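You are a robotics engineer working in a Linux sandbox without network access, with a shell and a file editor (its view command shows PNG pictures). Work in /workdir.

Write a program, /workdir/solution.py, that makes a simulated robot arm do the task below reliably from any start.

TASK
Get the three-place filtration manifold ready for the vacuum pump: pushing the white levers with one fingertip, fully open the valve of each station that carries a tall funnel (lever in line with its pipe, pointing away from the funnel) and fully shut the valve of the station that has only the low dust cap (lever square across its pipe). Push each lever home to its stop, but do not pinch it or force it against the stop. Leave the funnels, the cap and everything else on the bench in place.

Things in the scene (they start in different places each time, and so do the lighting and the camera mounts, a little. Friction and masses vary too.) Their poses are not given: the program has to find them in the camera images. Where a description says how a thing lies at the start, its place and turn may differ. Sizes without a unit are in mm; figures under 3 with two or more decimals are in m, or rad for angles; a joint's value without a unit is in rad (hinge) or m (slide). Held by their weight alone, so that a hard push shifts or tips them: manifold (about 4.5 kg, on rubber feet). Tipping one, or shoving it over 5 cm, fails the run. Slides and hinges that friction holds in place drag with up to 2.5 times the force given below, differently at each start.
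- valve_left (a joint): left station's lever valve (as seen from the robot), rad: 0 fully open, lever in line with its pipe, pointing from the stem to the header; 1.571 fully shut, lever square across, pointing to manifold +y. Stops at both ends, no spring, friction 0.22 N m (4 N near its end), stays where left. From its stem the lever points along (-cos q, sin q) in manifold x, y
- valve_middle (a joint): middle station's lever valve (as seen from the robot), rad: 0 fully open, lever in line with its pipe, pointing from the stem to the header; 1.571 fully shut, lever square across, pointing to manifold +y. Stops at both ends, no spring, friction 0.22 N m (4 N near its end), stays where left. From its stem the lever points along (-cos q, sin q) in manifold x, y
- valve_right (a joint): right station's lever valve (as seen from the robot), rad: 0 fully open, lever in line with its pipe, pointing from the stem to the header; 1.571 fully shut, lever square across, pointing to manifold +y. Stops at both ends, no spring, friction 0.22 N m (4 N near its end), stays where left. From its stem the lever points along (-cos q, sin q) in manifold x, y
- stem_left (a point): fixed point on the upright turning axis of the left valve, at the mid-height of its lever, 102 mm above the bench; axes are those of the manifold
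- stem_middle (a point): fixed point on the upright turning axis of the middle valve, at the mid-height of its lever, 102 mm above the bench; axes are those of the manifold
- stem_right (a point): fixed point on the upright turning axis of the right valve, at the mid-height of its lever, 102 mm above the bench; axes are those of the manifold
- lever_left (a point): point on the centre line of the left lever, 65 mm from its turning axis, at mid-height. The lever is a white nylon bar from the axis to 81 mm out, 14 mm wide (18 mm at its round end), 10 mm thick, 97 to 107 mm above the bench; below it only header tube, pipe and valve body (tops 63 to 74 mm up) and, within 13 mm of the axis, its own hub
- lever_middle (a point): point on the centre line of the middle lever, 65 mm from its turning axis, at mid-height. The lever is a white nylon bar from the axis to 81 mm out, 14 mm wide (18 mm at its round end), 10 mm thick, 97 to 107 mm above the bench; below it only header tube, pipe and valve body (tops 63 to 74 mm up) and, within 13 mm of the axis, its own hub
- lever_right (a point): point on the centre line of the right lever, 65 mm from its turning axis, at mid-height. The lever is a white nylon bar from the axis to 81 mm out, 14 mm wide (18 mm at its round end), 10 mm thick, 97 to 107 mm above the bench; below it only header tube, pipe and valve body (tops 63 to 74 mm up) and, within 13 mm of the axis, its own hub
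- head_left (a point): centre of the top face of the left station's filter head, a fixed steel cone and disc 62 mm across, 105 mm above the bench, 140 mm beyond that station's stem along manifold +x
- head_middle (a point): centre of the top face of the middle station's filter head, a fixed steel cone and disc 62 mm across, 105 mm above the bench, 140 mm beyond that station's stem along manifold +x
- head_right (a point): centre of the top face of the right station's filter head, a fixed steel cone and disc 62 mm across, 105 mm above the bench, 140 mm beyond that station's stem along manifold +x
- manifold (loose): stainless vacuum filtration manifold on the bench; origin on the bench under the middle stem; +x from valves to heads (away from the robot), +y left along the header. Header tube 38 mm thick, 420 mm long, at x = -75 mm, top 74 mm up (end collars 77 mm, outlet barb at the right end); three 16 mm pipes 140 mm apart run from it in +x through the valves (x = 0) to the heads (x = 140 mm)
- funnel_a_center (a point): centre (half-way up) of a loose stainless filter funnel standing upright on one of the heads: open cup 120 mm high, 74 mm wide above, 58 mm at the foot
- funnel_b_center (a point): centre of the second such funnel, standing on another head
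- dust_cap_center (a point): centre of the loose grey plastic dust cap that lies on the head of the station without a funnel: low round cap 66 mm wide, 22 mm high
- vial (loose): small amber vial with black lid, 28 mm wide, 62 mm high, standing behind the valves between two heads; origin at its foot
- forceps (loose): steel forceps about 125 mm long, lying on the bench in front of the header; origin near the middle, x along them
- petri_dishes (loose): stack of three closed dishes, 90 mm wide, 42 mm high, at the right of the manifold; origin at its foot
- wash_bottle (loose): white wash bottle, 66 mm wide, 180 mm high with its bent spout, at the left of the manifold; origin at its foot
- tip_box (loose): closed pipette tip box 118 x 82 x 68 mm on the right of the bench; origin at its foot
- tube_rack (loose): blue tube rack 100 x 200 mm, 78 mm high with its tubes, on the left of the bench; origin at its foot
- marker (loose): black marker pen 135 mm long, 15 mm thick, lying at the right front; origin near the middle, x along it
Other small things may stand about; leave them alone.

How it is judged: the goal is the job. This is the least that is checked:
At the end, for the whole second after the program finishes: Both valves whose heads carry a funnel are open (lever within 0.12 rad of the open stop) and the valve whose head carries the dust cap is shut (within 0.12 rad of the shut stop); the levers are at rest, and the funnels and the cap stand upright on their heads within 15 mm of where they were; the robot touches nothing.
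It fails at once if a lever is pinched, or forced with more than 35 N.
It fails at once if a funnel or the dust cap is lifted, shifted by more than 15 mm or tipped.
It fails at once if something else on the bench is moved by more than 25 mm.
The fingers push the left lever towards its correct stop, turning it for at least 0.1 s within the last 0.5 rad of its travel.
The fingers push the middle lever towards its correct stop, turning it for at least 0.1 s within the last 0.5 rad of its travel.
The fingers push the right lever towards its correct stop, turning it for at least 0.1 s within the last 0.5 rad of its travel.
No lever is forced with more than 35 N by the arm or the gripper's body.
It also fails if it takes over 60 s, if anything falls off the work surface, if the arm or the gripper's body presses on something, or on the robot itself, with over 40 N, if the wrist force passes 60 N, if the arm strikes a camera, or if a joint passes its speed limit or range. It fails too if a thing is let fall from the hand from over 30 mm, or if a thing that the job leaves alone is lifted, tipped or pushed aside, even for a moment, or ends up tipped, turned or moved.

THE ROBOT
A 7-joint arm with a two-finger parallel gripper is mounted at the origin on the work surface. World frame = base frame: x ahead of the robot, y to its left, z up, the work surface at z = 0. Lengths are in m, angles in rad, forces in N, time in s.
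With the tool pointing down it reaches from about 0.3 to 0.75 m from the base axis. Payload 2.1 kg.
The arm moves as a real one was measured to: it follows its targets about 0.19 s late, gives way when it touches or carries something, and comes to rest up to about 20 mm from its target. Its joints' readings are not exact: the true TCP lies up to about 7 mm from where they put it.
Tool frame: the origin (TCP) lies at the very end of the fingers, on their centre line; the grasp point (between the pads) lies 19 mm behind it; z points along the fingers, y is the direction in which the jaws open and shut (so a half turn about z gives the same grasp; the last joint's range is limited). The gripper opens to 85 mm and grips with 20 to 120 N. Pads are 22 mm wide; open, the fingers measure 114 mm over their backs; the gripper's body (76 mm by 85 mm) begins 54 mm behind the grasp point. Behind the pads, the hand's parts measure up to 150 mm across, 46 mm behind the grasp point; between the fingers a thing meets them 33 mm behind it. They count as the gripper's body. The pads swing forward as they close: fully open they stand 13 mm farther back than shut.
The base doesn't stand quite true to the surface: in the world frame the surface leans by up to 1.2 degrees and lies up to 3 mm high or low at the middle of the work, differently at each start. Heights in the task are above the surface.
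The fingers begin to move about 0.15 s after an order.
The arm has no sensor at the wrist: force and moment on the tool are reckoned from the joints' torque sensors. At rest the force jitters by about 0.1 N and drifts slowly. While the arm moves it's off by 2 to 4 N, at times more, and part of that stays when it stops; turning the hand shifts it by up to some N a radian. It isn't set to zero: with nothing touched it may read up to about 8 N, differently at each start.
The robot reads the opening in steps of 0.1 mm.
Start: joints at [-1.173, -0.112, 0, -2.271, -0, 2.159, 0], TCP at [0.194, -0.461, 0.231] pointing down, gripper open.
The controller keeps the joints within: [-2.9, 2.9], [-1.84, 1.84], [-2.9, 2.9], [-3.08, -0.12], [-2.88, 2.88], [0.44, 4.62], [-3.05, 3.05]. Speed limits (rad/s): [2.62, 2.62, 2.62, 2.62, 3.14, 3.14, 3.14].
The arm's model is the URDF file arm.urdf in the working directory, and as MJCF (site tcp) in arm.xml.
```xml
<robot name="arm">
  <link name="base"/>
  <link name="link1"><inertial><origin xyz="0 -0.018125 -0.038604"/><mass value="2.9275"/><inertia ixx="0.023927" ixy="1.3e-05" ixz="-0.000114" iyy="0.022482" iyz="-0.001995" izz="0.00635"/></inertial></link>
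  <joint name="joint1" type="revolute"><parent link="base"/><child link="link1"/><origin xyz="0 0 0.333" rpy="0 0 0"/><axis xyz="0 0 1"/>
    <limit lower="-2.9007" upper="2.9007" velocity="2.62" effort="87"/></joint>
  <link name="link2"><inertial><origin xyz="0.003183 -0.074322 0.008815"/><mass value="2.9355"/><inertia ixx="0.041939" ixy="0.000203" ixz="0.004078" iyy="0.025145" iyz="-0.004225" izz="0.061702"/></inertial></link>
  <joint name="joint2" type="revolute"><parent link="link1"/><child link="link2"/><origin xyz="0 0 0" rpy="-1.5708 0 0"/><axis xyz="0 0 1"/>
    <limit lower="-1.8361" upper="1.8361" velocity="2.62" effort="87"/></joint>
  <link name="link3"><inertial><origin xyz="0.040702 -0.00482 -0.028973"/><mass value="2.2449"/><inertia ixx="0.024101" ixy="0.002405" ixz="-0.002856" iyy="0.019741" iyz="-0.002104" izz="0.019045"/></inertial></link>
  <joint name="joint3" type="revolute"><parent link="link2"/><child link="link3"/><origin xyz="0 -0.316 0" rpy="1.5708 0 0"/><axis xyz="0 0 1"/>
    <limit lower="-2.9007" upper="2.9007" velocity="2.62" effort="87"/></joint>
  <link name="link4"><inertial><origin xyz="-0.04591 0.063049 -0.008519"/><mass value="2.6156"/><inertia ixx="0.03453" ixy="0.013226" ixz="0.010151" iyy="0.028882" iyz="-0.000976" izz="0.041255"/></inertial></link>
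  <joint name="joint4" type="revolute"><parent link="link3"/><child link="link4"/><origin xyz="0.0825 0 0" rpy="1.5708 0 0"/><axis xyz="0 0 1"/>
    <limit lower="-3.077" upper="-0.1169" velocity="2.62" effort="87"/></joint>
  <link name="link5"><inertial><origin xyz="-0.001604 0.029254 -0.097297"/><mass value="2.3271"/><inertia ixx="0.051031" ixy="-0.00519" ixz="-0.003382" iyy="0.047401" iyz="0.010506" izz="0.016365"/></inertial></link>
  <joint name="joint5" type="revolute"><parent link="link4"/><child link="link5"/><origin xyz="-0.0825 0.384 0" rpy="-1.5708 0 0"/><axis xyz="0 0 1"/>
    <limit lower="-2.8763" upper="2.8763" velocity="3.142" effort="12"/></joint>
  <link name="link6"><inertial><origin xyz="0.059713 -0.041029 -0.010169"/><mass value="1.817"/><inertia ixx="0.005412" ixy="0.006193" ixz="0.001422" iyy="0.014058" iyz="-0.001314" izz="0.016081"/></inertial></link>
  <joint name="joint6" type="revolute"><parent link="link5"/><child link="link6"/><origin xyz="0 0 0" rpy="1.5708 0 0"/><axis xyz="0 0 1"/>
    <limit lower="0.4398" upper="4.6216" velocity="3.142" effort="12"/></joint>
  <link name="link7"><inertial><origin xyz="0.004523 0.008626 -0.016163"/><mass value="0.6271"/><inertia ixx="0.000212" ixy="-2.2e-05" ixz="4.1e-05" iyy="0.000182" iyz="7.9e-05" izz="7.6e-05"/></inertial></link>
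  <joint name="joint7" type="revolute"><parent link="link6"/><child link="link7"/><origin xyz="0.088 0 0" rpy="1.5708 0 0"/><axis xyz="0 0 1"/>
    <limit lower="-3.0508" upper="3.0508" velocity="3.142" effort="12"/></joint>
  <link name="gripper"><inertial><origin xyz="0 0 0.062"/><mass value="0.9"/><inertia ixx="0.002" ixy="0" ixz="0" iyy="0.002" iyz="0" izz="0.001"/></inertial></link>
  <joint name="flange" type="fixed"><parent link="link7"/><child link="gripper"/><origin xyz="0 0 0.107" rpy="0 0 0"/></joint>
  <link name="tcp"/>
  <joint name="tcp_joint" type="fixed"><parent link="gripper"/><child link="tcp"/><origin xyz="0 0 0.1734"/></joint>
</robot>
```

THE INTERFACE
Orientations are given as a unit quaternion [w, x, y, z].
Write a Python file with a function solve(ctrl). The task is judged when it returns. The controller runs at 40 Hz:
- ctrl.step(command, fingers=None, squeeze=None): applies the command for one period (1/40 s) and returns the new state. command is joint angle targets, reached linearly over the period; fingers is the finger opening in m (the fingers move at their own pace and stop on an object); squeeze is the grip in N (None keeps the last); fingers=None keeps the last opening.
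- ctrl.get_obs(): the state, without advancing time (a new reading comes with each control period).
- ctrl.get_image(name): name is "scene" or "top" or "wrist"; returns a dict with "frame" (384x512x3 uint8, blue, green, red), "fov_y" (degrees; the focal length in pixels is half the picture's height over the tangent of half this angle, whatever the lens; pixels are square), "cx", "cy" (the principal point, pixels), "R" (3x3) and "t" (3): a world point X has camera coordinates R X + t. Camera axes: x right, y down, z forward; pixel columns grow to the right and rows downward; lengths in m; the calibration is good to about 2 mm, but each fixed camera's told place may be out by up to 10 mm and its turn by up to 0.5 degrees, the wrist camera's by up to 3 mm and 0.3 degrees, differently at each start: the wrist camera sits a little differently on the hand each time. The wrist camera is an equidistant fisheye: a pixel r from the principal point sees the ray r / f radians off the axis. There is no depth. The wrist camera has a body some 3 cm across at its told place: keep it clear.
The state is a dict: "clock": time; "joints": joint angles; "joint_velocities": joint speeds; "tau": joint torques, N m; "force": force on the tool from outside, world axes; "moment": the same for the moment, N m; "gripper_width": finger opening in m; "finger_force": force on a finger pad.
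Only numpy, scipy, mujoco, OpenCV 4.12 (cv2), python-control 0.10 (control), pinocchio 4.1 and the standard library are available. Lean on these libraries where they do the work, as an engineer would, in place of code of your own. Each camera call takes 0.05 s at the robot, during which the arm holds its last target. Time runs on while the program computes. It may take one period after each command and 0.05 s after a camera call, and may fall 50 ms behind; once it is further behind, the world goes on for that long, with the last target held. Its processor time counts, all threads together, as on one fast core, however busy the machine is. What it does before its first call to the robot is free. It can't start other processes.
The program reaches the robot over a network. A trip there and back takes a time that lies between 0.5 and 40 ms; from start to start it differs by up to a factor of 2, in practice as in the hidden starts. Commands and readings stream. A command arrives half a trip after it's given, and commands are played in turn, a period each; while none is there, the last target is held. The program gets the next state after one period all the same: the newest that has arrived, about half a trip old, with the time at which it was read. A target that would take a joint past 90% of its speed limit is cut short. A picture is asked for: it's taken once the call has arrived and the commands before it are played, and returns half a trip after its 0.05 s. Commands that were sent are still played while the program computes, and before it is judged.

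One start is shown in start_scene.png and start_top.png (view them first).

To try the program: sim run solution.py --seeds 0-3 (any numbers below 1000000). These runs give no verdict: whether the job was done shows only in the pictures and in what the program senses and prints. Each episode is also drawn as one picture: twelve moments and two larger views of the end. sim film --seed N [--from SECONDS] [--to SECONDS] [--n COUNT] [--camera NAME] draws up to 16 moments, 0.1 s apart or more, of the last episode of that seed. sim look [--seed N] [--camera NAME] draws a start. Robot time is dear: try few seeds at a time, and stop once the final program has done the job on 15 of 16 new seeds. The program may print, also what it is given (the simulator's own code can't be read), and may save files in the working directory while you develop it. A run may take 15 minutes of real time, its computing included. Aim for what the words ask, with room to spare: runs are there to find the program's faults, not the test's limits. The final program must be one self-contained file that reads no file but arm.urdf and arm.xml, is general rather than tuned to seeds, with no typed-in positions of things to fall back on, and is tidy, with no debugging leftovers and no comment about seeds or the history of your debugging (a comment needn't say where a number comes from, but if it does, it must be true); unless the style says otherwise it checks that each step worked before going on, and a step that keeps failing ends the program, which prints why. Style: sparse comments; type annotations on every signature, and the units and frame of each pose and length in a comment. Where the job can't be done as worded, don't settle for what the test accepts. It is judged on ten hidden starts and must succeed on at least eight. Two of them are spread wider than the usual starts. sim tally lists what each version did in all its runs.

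View /workdir/start_scene.png

View /workdir/start_top.png

```bash
cd /workdir; ls -la; cat arm.xml; sim --help; nproc
```

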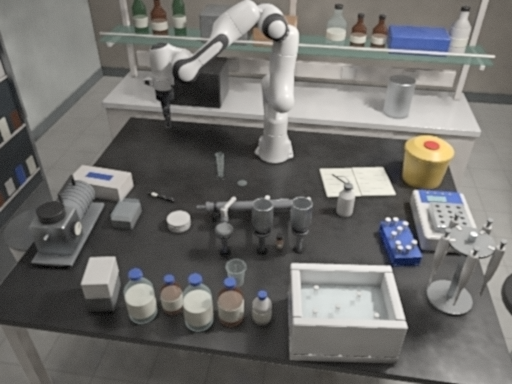

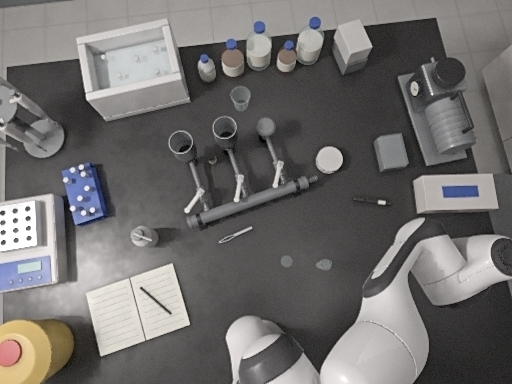

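```text
total 568
drwxr-xr-x  3 agent agent   4096 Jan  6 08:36 .
drwxr-xr-x 23 root  root    4096 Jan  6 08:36 ..
-rw-r--r--  1 agent agent   3548 Jan  1  1970 arm.urdf
-rw-r--r--  1 agent agent   2521 Jan  1  1970 arm.xml
drwxr-xr-x  2 agent agent   4096 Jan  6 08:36 pics
-rw-r--r--  1 agent agent 266684 Jan  1  1970 start_scene.png
-rw-r--r--  1 agent agent 288275 Jan  1  1970 start_top.png
<mujoco model="arm">
  <compiler angle="radian" eulerseq="XYZ"/>
  <worldbody>
    <body name="link1" pos="0 0 0.333" euler="0 0 0">
      <joint name="joint1" axis="0 0 1" range="-2.9007 2.9007" armature="0.0796"/>
      <inertial pos="0 -0.018125 -0.038604" mass="2.9275" fullinertia="0.023927 0.022482 0.00635 1.3e-05 -0.000114 -0.001995"/>
      <body name="link2" pos="0 0 0" euler="-1.5708 0 0">
        <joint name="joint2" axis="0 0 1" range="-1.8361 1.8361" armature="0.0638"/>
        <inertial pos="0.003183 -0.074322 0.008815" mass="2.9355" fullinertia="0.041939 0.025145 0.061702 0.000203 0.004078 -0.004225"/>
        <body name="link3" pos="0 -0.316 0" euler="1.5708 0 0">
          <joint name="joint3" axis="0 0 1" range="-2.9007 2.9007" armature="0.0486"/>
          <inertial pos="0.040702 -0.00482 -0.028973" mass="2.2449" fullinertia="0.024101 0.019741 0.019045 0.002405 -0.002856 -0.002104"/>
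          <body name="link4" pos="0.0825 0 0" euler="1.5708 0 0">
            <joint name="joint4" axis="0 0 1" range="-3.077 -0.1169" armature="0.003"/>
            <inertial pos="-0.04591 0.063049 -0.008519" mass="2.6156" fullinertia="0.03453 0.028882 0.041255 0.013226 0.010151 -0.000976"/>
            <body name="link5" pos="-0.0825 0.384 0" euler="-1.5708 0 0">
              <joint name="joint5" axis="0 0 1" range="-2.8763 2.8763" armature="0.0366"/>
              <inertial pos="-0.001604 0.029254 -0.097297" mass="2.3271" fullinertia="0.051031 0.047401 0.016365 -0.00519 -0.003382 0.010506"/>
              <body name="link6" pos="0 0 0" euler="1.5708 0 0">
                <joint name="joint6" axis="0 0 1" range="0.4398 4.6216" armature="0.018"/>
                <inertial pos="0.059713 -0.041029 -0.010169" mass="1.817" fullinertia="0.005412 0.014058 0.016081 0.006193 0.001422 -0.001314"/>
                <body name="link7" pos="0.088 0 0" euler="1.5708 0 0">
                  <joint name="joint7" axis="0 0 1" range="-3.0508 3.0508" armature="0.0182"/>
                  <inertial pos="0.004523 0.008626 -0.016163" mass="0.6271" fullinertia="0.000212 0.000182 7.6e-05 -2.2e-05 4.1e-05 7.9e-05"/>
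                  <body name="gripper" pos="0 0 0.107" euler="0 0 0">
                    <inertial pos="0 0 0.062" mass="0.9" diaginertia="0.002 0.002 0.001"/>
                    <site name="tcp" pos="0 0 0.1734"/>
                  </body>
                </body>
              </body>
            </body>
          </body>
        </body>
      </body>
    </body>
  </worldbody>
</mujoco>usage: sim [-h] {run,look,film,tally} ...

positional arguments:
  {run,look,film,tally}

options:
  -h, --help            show this help message and exit
4
```

```bash
cd /workdir; for c in run look film tally; do sim $c --help; done; ls pics; sim look --seed 1 --camera wrist; sim look --seed 1 --camera top; sim look --seed 2 --camera top;  ls pics; python -c "import cv2,mujoco;print(mujoco.__version__)"; python -c "import matplotlib"
```

```text
usage: sim run [-h] [--seeds SEEDS] [--film] program

positional arguments:
  program

options:
  -h, --help     show this help message and exit
  --seeds SEEDS
  --film
usage: sim look [-h] [--seed SEED] [--camera CAMERA]

options:
  -h, --help       show this help message and exit
  --seed SEED
  --camera CAMERA
usage: sim film [-h] [--seed SEED] [--from START] [--to STOP] [--n N]
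                [--camera CAMERA]

options:
  -h, --help       show this help message and exit
  --seed SEED
  --from START
  --to STOP
  --n N
  --camera CAMERA
usage: sim tally [-h] [program]

positional arguments:
  program

options:
  -h, --help  show this help message and exit
picture: /workdir/pics/look_1.png
picture: /workdir/pics/look_2.png
picture: /workdir/pics/look_3.png
look_1.png
look_2.png
look_3.png
3.10.0
```

View /workdir/pics/look_1.png

View /workdir/pics/look_2.png

View /workdir/pics/look_3.png

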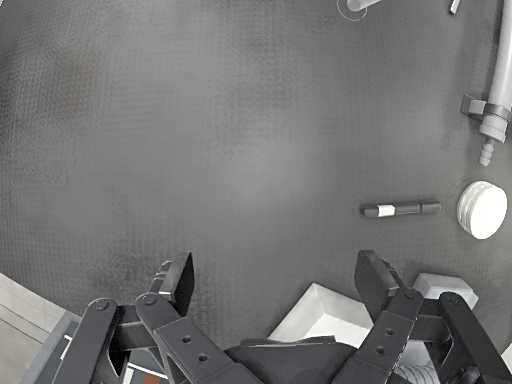

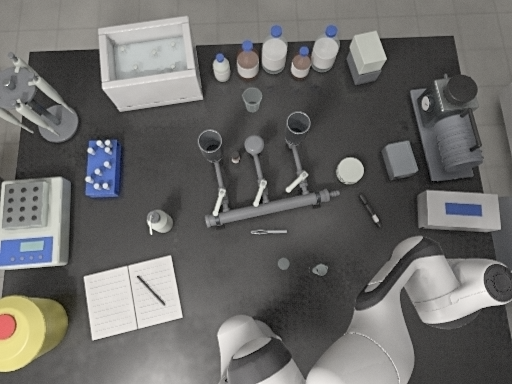

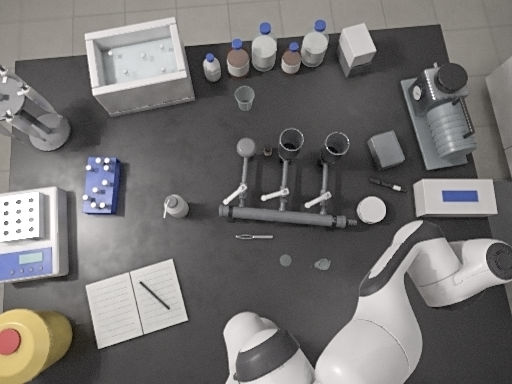

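```bash
cd /workdir; mkdir -p dev; cat > dev/probe0.py <<'E'
import pickle, numpy as np
def solve(ctrl):
    d={n:ctrl.get_image(n) for n in ("scene","top","wrist")}
    d['obs']=ctrl.get_obs()
    for n in ("scene","top","wrist"):
        i=d[n]; print(n,{k:v for k,v in i.items() if k!='frame'}, -np.array(i['R']).T@np.array(i['t']))
    print(d['obs'])
    pickle.dump(d,open('dev/p0.pkl','wb'))
E
sim run dev/probe0.py --seeds 0; for s in 3 4 5 6 7 8; do sim look --seed $s --camera top; done; ls pics dev
```

```text
seed 0: ran (1.5 s)
  peaks (forces smoothed over 0.04 s; joint_speed as a share of its limit): {'wrist_N': 0.07, 'joint_speed': 0.0}
  printed:
    scene {'fov_y': 44.74643088893586, 'cx': 254.1175503077864, 'cy': 190.28289184085395, 'R': array([[-0.12731875,  0.99164685,  0.02065086],
           [ 0.59882261,  0.09344785, -0.7954112 ],
           [-0.79069679, -0.08890456, -0.60571822]]), 't': array([ 0.05793812, -0.1743826 ,  2.31892063])} [1.94536396 0.16500415 1.26471012]
    top {'fov_y': 56.41592254433367, 'cx': 252.34153484646163, 'cy': 193.23516512861633, 'R': array([[-0.02768491, -0.99952392, -0.01361892],
           [-0.97634867,  0.02996042, -0.21411599],
           [ 0.21442208,  0.00736903, -0.9767133 ]]), 't': array([-0.01059178,  0.48961668,  1.16030561])} [ 0.22894822 -0.03380619  1.23797643]
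    wrist {'fov_y': 65.70646984690485, 'cx': 255.15161505096856, 'cy': 193.4630086262699, 'R': array([[ 9.21634603e-01,  3.88058648e-01,  3.79396831e-04],
           [ 3.68490444e-01, -8.75466063e-01,  3.12688286e-01],
           [ 1.21673543e-01, -2.88044540e-01, -9.49855722e-01]]), 't': array([ 0.01183606, -0.5141789 ,  0.22349551])} [ 0.151368   -0.3903626   0.37306172]
    {'clock': 0.1917, 'joints': array([-1.17300519e+00, -1.07859134e-01, -7.33053763e-06, -2.27114545e+00,
           -8.46499775e-06,  2.15922896e+00, -1.60569748e-05]), 'joint_velocities': array([-2.41255886e-03,  8.18571069e-04, -5.25684294e-04,  5.04129487e-04,
            5.24793740e-04, -3.63211543e-04,  1.88549628e-05]), 'tau': array([ -1.46008945, -28.75300593,  -1.55930884,  25.37928196,
             0.40299076,   3.19337322,   0.10126412]), 'force': array([ 1.94260356,  2.01803621, -3.23487081]), 'moment': array([ 0.30710324, -0.16100362,  0.09465609]), 'finger_force': 0.0, 'gripper_width': 0.085377}
1 run
picture: /workdir/pics/look_4.png
picture: /workdir/pics/look_5.png
picture: /workdir/pics/look_6.png
picture: /workdir/pics/look_7.png
picture: /workdir/pics/look_8.png
picture: /workdir/pics/look_9.png
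dev:
p0.pkl
probe0.py

pics:
look_1.png
look_2.png
look_3.png
look_4.png
look_5.png
look_6.png
look_7.png
look_8.png
look_9.png
```

```bash
cd /workdir; python -c "
import cv2,numpy as np
ims=[cv2.resize(cv2.imread(f'pics/look_{i}.png')[70:290,120:400],None,fx=2,fy=2,interpolation=cv2.INTER_CUBIC) for i in range(4,10)]
cv2.imwrite('dev/m.png',np.vstack([np.hstack(ims[:3]),np.hstack(ims[3:])]))"
```

View /workdir/dev/m.png

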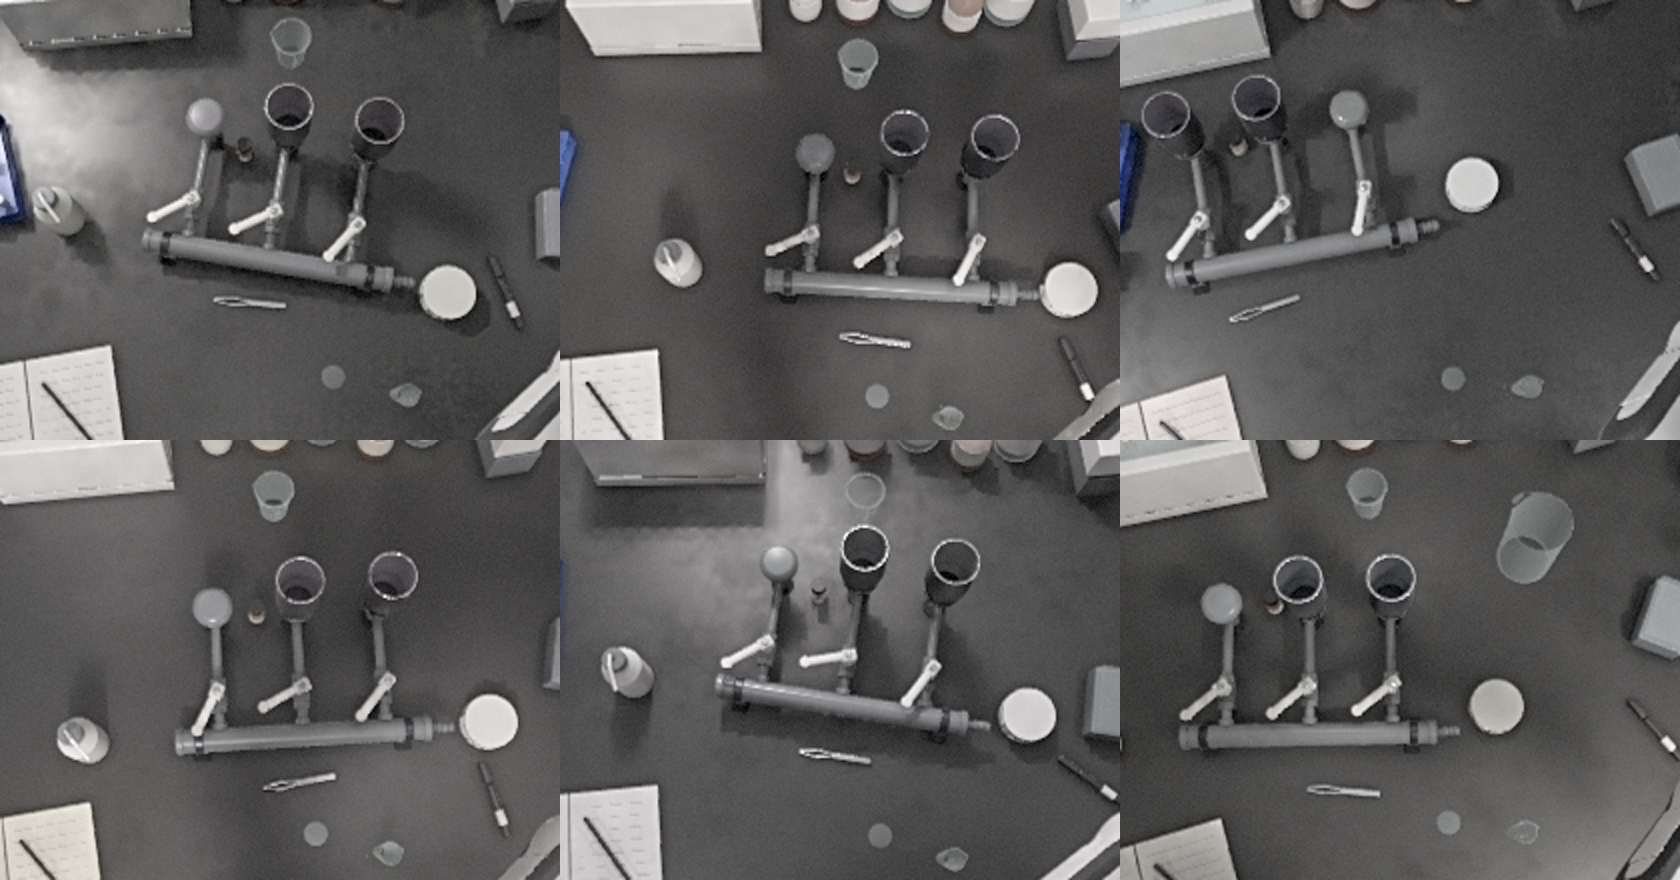

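```bash
cd /workdir; cat > dev/base.py <<'E'
from __future__ import annotations
import cv2, mujoco, numpy as np
from scipy.spatial.transform import Rotation
Array=np.ndarray
PITCH=0.14
def project(view, pts):
    c=pts@np.asarray(view["R"]).T+np.asarray(view["t"])
    f=view["frame"].shape[0]/2/np.tan(np.radians(view["fov_y"])/2)
    if view.get("fisheye"):
        r=np.maximum(np.hypot(c[...,0],c[...,1]),1e-9)
        s=f*np.arctan2(r,c[...,2])/r
    else: s=f/c[...,2]
    return np.stack([view["cx"]+s*c[...,0],view["cy"]+s*c[...,1]],-1)
def coarse(view):
    res=0.002
    xs=np.arange(0.25,0.85,res); ys=np.arange(-0.45,0.45,res)
    X,Y=np.meshgrid(xs,ys,indexing='ij')
    uv=project(view,np.stack([X,Y,np.full_like(X,0.105)],-1)).astype(np.float32)
    g=cv2.remap(view['frame'].min(2).astype(np.float32),uv,None,cv2.INTER_LINEAR)
    n=50
    gx,gy=np.meshgrid(np.arange(-n,n+1)*res,np.arange(-n,n+1)*res,indexing='ij')
    angs=np.radians(np.arange(-40,131,5))
    S=[]
    for a in angs:
        al=-gx*np.cos(a)+gy*np.sin(a); ac=gx*np.sin(a)+gy*np.cos(a)
        d=np.hypot(al-np.clip(al,-0.002,0.074),ac)
        core=d<0.005; ring=(d>0.010)&(d<0.016)
        parts=[]
        for lo,hi in((-1,0.025),(0.025,0.05),(0.05,1)):
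            m=(al>=lo)&(al<hi)
            for sd in(ac>0,ac<=0):
                k=(core&m)/(core&m).sum()-(ring&m&sd)/(ring&m&sd).sum()
                parts.append(cv2.filter2D(g,-1,k.astype(np.float32)))
        S.append(0.5*(np.min(parts,0)+np.mean(parts,0)))
    S=np.array(S)
    best=(-1e9,)
    for yaw in np.radians(np.arange(-35,35.1,1)):
        q=angs+yaw
        ok=(q>-0.1)&(q<1.67)
        L=S[ok].max(0)
        d=np.array([-np.sin(yaw),np.cos(yaw)])*PITCH/res
        sh=[cv2.warpAffine(L,np.array([[1,0,-k*d[1]],[0,1,-k*d[0]]]),L.shape[::-1]) for k in(1,0,-1)]
        T=np.mean(sh,0)+np.min(sh,0)
        i,j=np.unravel_index(T.argmax(),T.shape)
        if T[i,j]>best[0]:
            qs=[q[ok][S[ok][:,int(round(i+k*d[0])),int(round(j+k*d[1]))].argmax()] for k in(1,0,-1)]
            best=(T[i,j]/2,xs[i],ys[j],yaw,qs)
    return best
class Kin:
    def __init__(s):
        s.m=mujoco.MjModel.from_xml_path('arm.xml'); s.d=mujoco.MjData(s.m)
    def fk(s,q):
        s.d.qpos[:]=q; mujoco.mj_kinematics(s.m,s.d)
        return s.d.site_xpos[0].copy(), s.d.site_xmat[0].reshape(3,3).copy()
    def jac(s):
        mujoco.mj_comPos(s.m,s.d); J=np.zeros((6,7)); mujoco.mj_jacSite(s.m,s.d,J[:3],J[3:],0); return J
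    def ik(s,p,R,q):
        q=q.copy()
        for _ in range(50):
            p0,R0=s.fk(q); e=np.r_[p-p0,Rotation.from_matrix(R@R0.T).as_rotvec()]
            if np.abs(e).max()<1e-5: break
            J=np.delete(s.jac(),2,1); dq=np.linalg.solve(J.T@J+1e-6*np.eye(6),J.T@e)
            q+=np.insert(dq,2,0)*min(1,0.3/np.abs(dq).max())
        return q
def down(yaw):
    c,s=np.cos(yaw),np.sin(yaw); return np.array([[c,s,0],[s,-c,0],[0,0,-1.]])
E
cat > dev/t1.py <<'E'
import sys; sys.path.insert(0,'dev')
from base import *; import pickle,time
d=pickle.load(open('dev/p0.pkl','rb'))
k=Kin(); p,R=k.fk(d['obs']['joints']); print(p,R)
w=d['wrist']; print(R.T@(-w['R'].T@w['t']-p), R.T@w['R'].T)
t=time.time();print(coarse(d['top']),time.time()-t)
for i in range(2,10):
    v=dict(d['top']); v['frame']=cv2.imread(f'pics/look_{i}.png'); print(np.round(np.hstack(coarse(v)),3))
E
python dev/t1.py
```

```text
[ 0.19349038 -0.46048353  0.2292917 ] [[ 3.87392867e-01 -9.21913390e-01 -1.57074965e-03]
 [-9.21905800e-01 -3.87396051e-01  3.74095434e-03]
 [-4.05733811e-03 -1.13580832e-06 -9.99991769e-01]]
[-0.08154612  0.01166846 -0.14344035] [[-7.20386699e-04  9.48579129e-01  3.16539281e-01]
 [-9.99999670e-01 -5.64533603e-04 -5.84071802e-04]
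 [-3.75341261e-04 -3.16539597e-01  9.48579223e-01]]
(np.float32(19.869247), np.float64(0.5360000000000003), np.float64(-0.11599999999999971), np.float64(0.6108652381980153), [np.float64(0.6108652381980153), np.float64(1.658062789394613), np.float64(1.2217304763960306)]) 2.8575384616851807
[ 5.422e+01  5.660e-01 -4.400e-02  6.110e-01  1.047e+00  4.360e-01
  3.490e-01]
[23.633  0.588 -0.134  0.611  1.658  0.698  0.   ]
[17.333  0.638 -0.058  0.611  0.     0.785  0.175]
[21.428  0.58  -0.266  0.611  1.571  0.611  1.571]
[35.44   0.622  0.154  0.611  1.309  0.436  0.262]
[22.137  0.582 -0.082  0.611  1.222  0.611 -0.087]
[23.725  0.646 -0.052  0.611  1.658  0.785  1.484]
[20.378  0.626  0.112  0.611  0.873  0.349  0.524]
```

```bash
cd /workdir; sed -i 's|best=(T\[i,j\]/2,|best=(T[i,j],|' dev/base.py; python dev/t1.py | tail -9
```

```text
  9.77000e-01  4.54000e-01]
[2.05646e+02 5.52000e-01 1.46000e-01 1.75000e-01 7.85000e-01 9.60000e-01
 3.49000e-01]
[ 1.89739e+02  4.78000e-01 -8.60000e-02  5.20000e-02  5.76000e-01
  1.18700e+00  7.50000e-01]
[ 2.07151e+02  5.34000e-01 -6.80000e-02 -1.92000e-01  8.55000e-01
  1.20400e+00  5.93000e-01]
[1.76729e+02 4.86000e-01 1.00000e-01 0.00000e+00 9.60000e-01 8.73000e-01
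 9.60000e-01]
```

```bash
cd /workdir; cp dev/base.py dev/probe1.py; cat >> dev/probe1.py <<'E'
import pickle
def solve(ctrl):
    k=Kin(); log=[]; views=[]
    top=ctrl.get_image('top'); scene=ctrl.get_image('scene')
    _,x,y,yaw,qs=coarse(top); print(x,y,yaw,qs)
    st={'q':np.array(ctrl.get_obs()['joints'])}
    st['p'],R=k.fk(st['q']); st['yaw']=np.arctan2(R[1,0],R[0,0]); st['f']=0.085
    def step():
        st['q']=k.ik(st['p'],down(st['yaw']),st['q'])
        o=ctrl.step(st['q'],fingers=st['f']); log.append((st['q'].copy(),o))
    def move(p,yw,T,hold=1.0):
        p0,y0=st['p'].copy(),st['yaw']; n=int(T*40)
        for i in range(1,n+1):
            s=i/n; s=s*s*(3-2*s); st['p']=p0+(p-p0)*s; st['yaw']=y0+(yw-y0)*s; step()
        for i in range(int(hold*40)): step()
        o=log[-1][1]; print(np.round(1000*(k.fk(o['joints'])[0]-p),1),np.round(1000*(o['joints']-st['q']),1),o['force'].round(1))
    def snap():
        v=ctrl.get_image('wrist'); v['fisheye']=True; v['obs']=ctrl.get_obs(); views.append(v)
    Rm=Rotation.from_euler('z',yaw).as_matrix(); W=lambda a,b,c: np.array([x,y,0])+Rm@np.array([a,b,c])
    move(np.array([0.33,-0.33,0.33]),-0.7,1.5,0)
    move(W(-0.03,0.02,0.30),yaw,2.0); snap()
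    st['f']=0
    move(W(0.0,0.02,0.28),yaw,1.0); snap()
    move(W(-0.05,0.02,0.20),yaw,1.0); snap()
    move(W(-0.065,0.0,0.14),yaw,1.0); snap()
    for q in np.linspace(0,1.57,9)[1:]:
        move(W(-0.065*np.cos(q),0.065*np.sin(q),0.14),yaw-q*0.6,0.4,0)
    move(st['p'],st['yaw'],0.1); snap()
    p=st['p'].copy()
    for d in([-.02,0,0],[0,0,0],[0,-.02,0],[0,0,0],[0,0,.02],[0,0,0]):
        move(p+d,st['yaw'],1.5,0.5)
    move(W(-0.05,0.02,0.28),yaw,1.0); snap()
    pickle.dump(dict(top=top,scene=scene,log=log,views=views,pose=(x,y,yaw,qs)),open('dev/p1.pkl','wb'))
E
sim run dev/probe1.py --seeds 0
cat > dev/t2.py <<'E'
import sys; sys.path.insert(0,'dev')
from base import *; import pickle
import matplotlib; matplotlib.use('Agg'); import matplotlib.pyplot as plt
d=pickle.load(open('dev/p1.pkl','rb')); k=Kin()
ims=[v['frame'] for v in d['views']]
cv2.imwrite('dev/m.png',np.vstack([np.hstack(ims[:3]),np.hstack(ims[3:])]))
for v in d['views']:
    p,R=k.fk(v['obs']['joints']); print(R.T@(-v['R'].T@v['t']-p), v['obs']['gripper_width'])
t=np.array([o['clock'] for _,o in d['log']]); qc=np.array([q for q,_ in d['log']]); qm=np.array([o['joints'] for _,o in d['log']]); F=np.array([o['force'] for _,o in d['log']])
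fig,ax=plt.subplots(5,2,figsize=(18,14)); ax=ax.ravel()
for j in range(7): 
    ax[j].plot(t,1000*(qm[:,j]-np.interp(t-0.19,t,qc[:,j]))); a=ax[j].twinx(); a.plot(t,qc[:,j],'r',lw=.5); ax[j].set_ylim(-30,30); ax[j].grid()
ax[7].plot(t,F); ax[7].grid()
pc=np.array([k.fk(q)[0] for q in qc]); pm=np.array([k.fk(q)[0] for q in qm])
for j in range(3): ax[8].plot(t,1000*(pm[:,j]-np.interp(t-.19,t,pc[:,j])))
ax[8].grid()
m=t>t[-1]-15
ax[9].plot(t[m],(pc-pc[m][0])[m],'--');ax[9].set_prop_cycle(None);ax[9].plot(t[m],(pm-pc[m][0])[m]); ax[9].set_ylim(-.03,.03)
plt.tight_layout(); plt.savefig('dev/g.png',dpi=90)
E
python dev/t2.py
```

View /workdir/dev/m.png

View /workdir/dev/g.png

```text
seed 0: ran (32.0 s, 1.37 s of it while the program computed)
  peaks (forces smoothed over 0.04 s; joint_speed as a share of its limit): {'wrist_N': 1.3, 'joint_speed': 0.45}
  printed:
    0.5320000000000003 -0.11399999999999971 -0.47123889803846897 [np.float64(0.9250245035569946), np.float64(0.6632251157578453), np.float64(0.7504915783575616)]
    [ -3.3  -8.3 -14.6] [-17.6   9.2   0.1 -31.    0.   50.6  33.2] [-0.9  3.2 -4.7]
    [-7.1 -0.1 -5.4] [ -2.4 -10.2   0.1 -23.2  -0.    3.3 -21.4] [-2.6  1.2 -4. ]
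    [-6.7  4.3 -5. ] [ 13.4 -10.   -7.7 -22.8   0.    2.   -4.7] [-0.4  2.2 -4.7]
    [ 2.3 -3.6 -6.3] [  1.2  30.8  -7.7  23.5   0.  -13.4 -24.8] [-2.5  0.1 -3. ]
    [-1.4  3.8 -2. ] [ 15.    6.9  -7.7   6.4   0.  -13.9   4.6] [-1.9  2.4 -4.3]
    [-7.8 -6.7 -1.9] [ -8.6  -6.5  -7.7 -10.3   0.   -9.4 -90.9] [-1.2  1.5 -4.1]
    [-13.5  -7.2  -2. ] [-10.7 -23.1  -7.7 -32.3  -0.   -1.4 -95.8] [-0.4  2.4 -3.1]
    [-14.3  -6.3  -2. ] [ -8.3 -28.   -7.7 -40.3   0.    5.6 -93.7] [-2.2  2.4 -4.1]
    [-14.   -5.4  -2.4] [ -5.7 -29.7  -7.7 -45.8   0.   14.5 -91.3] [-0.6  3.  -2.4]
    [-13.2  -4.3  -2.8] [ -2.9 -30.7  -7.7 -51.1   0.   25.  -88.7] [-0.4  3.2 -3.8]
    [-11.9  -3.2  -3.4] [ -0.2 -30.9  -7.7 -55.8   0.   36.9 -86.1] [ 1.4  3.2 -4.8]
    [-10.8  -1.6  -3.9] [  3.3 -30.4  -7.7 -58.8   0.   45.3 -83.2] [ 0.6  1.6 -3.7]
    [-10.2   1.8  -3.9] [  9.5 -30.   -7.7 -58.9  -0.   45.5 -78.6] [ 0.8  2.5 -3.7]
    [-2.6  1.  -4.9] [  9.5  -7.7  -7.7 -29.7   0.   37.2 -20. ] [ 1.7  3.4 -4. ]
    [ 7.2  1.7 -9. ] [ 12.9  33.7  -8.2  19.8   0.   13.7 -16.3] [ 2.9  0.9 -3.8]
    [-3.1  0.7 -4.6] [  9.2  -8.6  -8.2 -29.8   0.   34.8 -20. ] [ 3.3  1.6 -4.3]
    [-2.3  4.1 -4.5] [ 15.2  -8.9  -8.2 -30.6   0.   37.2  15.2] [ 2.6  3.  -4.3]
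    [-1.1 -3.3 -4.6] [  2.6  -2.8  -8.2 -21.9   0.   33.5 -20. ] [ 3.6  1.2 -3.6]
    [  2.2  -3.6 -11.3] [  2.5  18.   -8.2 -10.8   0.   39.  -20. ] [ 1.6  0.9 -4.9]
    [-1.3 -3.3 -1.7] [  2.6   5.1  -8.2   4.2   0.   -7.4 -20. ] [ 2.8  2.2 -3.9]
    [ 6.4  2.9 -4.7] [15.7 17.  -8.4  4.8  0.  18.1 26.5] [-0.9  2.2 -3.3]
seed 0 drawn, picture: /workdir/pics/film_2_0.png
1 run
[-0.08154923  0.01167176 -0.14343953] 0.08492999999999999
[-0.08154686  0.01167769 -0.14343133] 0.0
[-0.08154721  0.01167681 -0.14344228] 0.0
[-0.0815481   0.01167308 -0.14344172] 0.0
[-0.08154863  0.01167419 -0.14343565] 0.0
[-0.0815419   0.01168025 -0.14343932] 0.0
```

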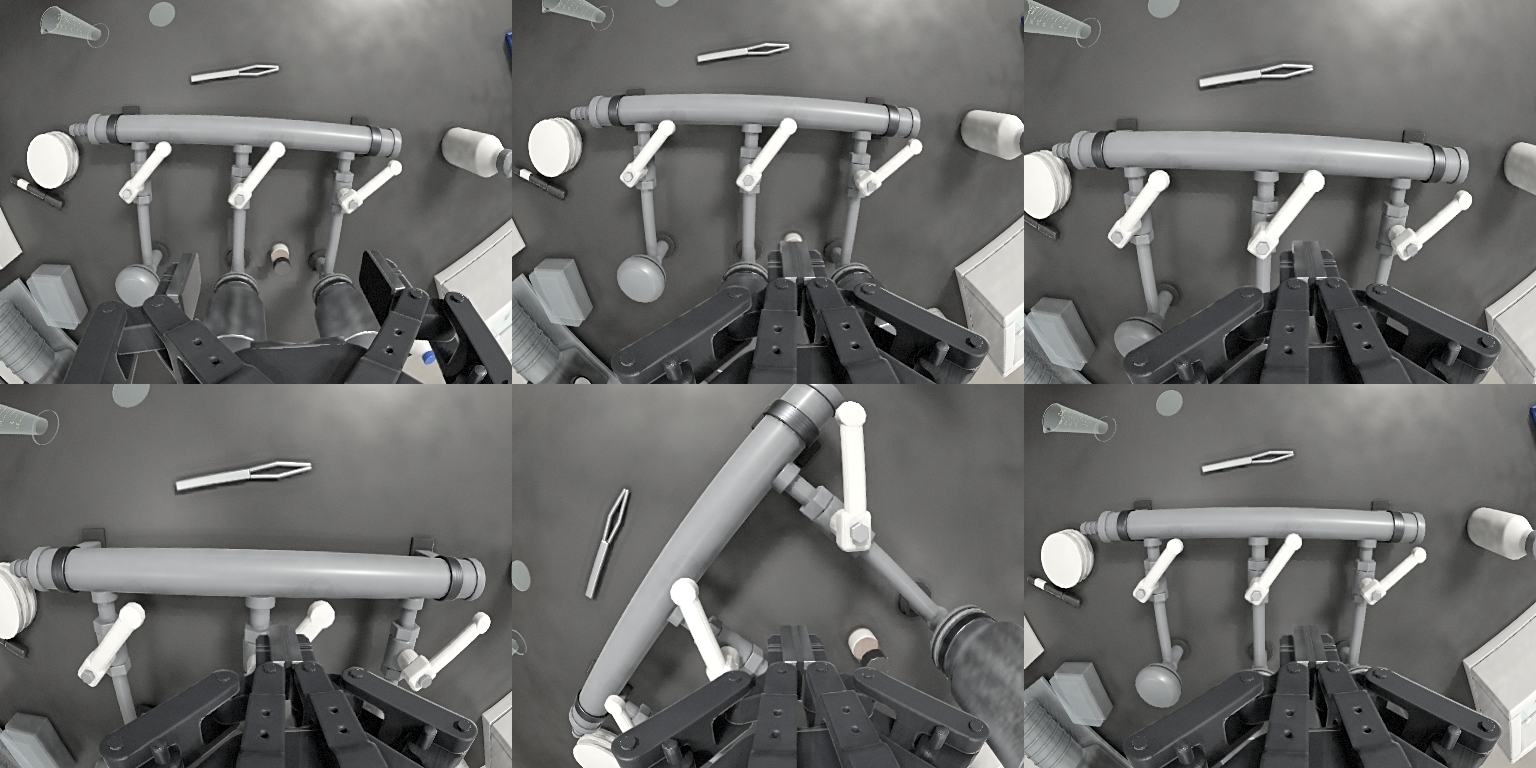

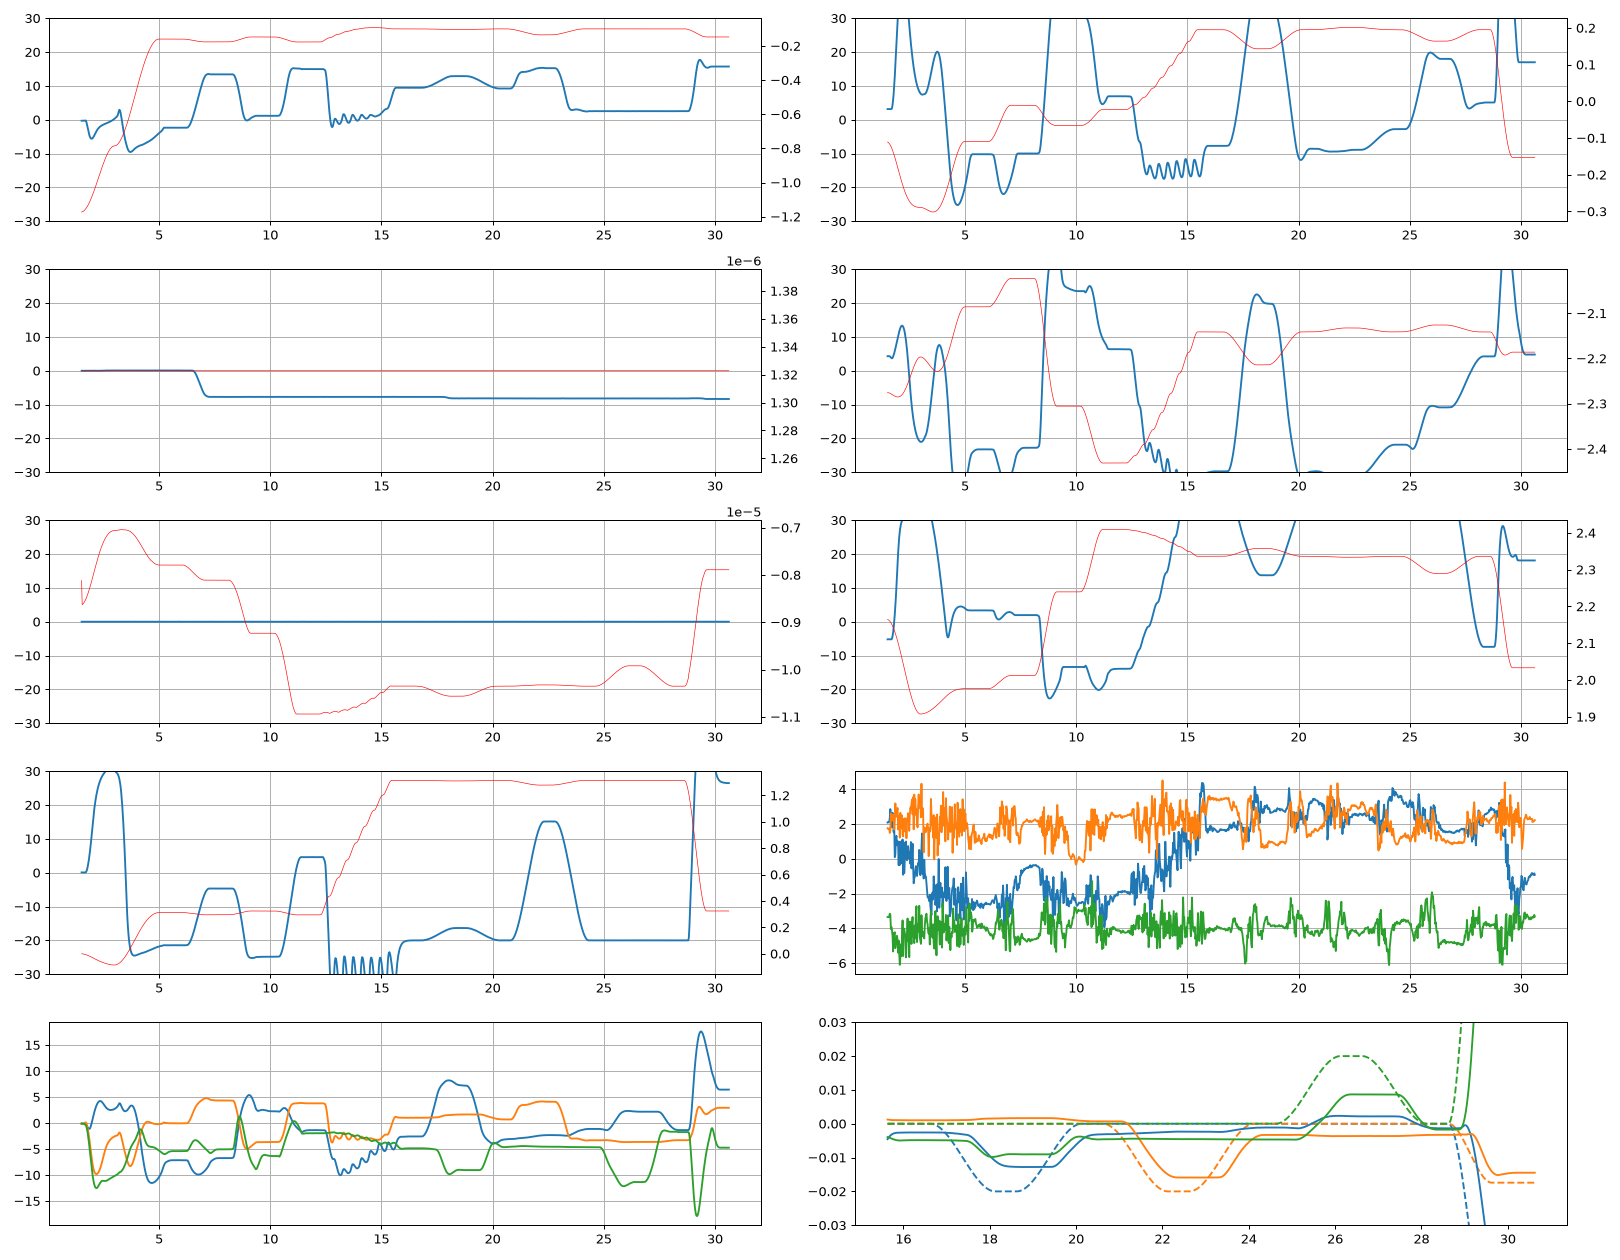

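```bash
cd /workdir; cat > dev/armsim.py <<'E'
import sys; sys.path.insert(0,'dev')
from base import *; import pickle
Kq=np.array([40,30,50,25,35,25,10.]);Dq=np.array([4,6,5,5,3,2,1.]);Kx=np.array([750,750,750,15,15,15.]);Dx=np.array([37,37,37,2,2,2.])
if __name__=='__main__':
    import matplotlib; matplotlib.use('Agg'); import matplotlib.pyplot as plt
    d=pickle.load(open('dev/p1.pkl','rb')); k=Kin()
    t=np.array([o['clock'] for _,o in d['log']]); qc=np.array([q for q,_ in d['log']]); qm=np.array([o['joints'] for _,o in d['log']]); v=np.array([o['joint_velocities'] for _,o in d['log']])
    tau=np.array([o['tau'] for _,o in d['log']])
    fig,ax=plt.subplots(4,2,figsize=(18,14)); ax=ax.ravel()
    qd=np.array([np.interp(t-0.04,t,qc[:,j]) for j in range(7)]).T
    out=[];g=[]
    for i in range(len(t)):
        p,R=k.fk(qm[i]); J=k.jac(); r=-0.1734*R[:,2]; J[:3]+=np.cross(J[3:].T,r).T
        out.append((np.diag(Kq)+J.T@np.diag(Kx)@J)@(qd[i]-qm[i])-(np.diag(Dq)+J.T@np.diag(Dx)@J)@v[i])
        mujoco.mj_forward(k.m,k.d); g.append(tau[i]-k.d.qfrc_bias)
    out=np.array(out); g=np.array(g)
    for j in range(7):
        ax[j].plot(t,out[:,j]); ax[j].plot(t,g[:,j]-np.median(g[:,j]),'g',lw=.5); ax[j].plot(t,np.clip(v[:,j]*100,-.3,.3),'r'); ax[j].set_ylim(-3,3); ax[j].grid()
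    plt.tight_layout(); plt.savefig('dev/g.png',dpi=90)
E
python dev/armsim.py
```

View /workdir/dev/g.png

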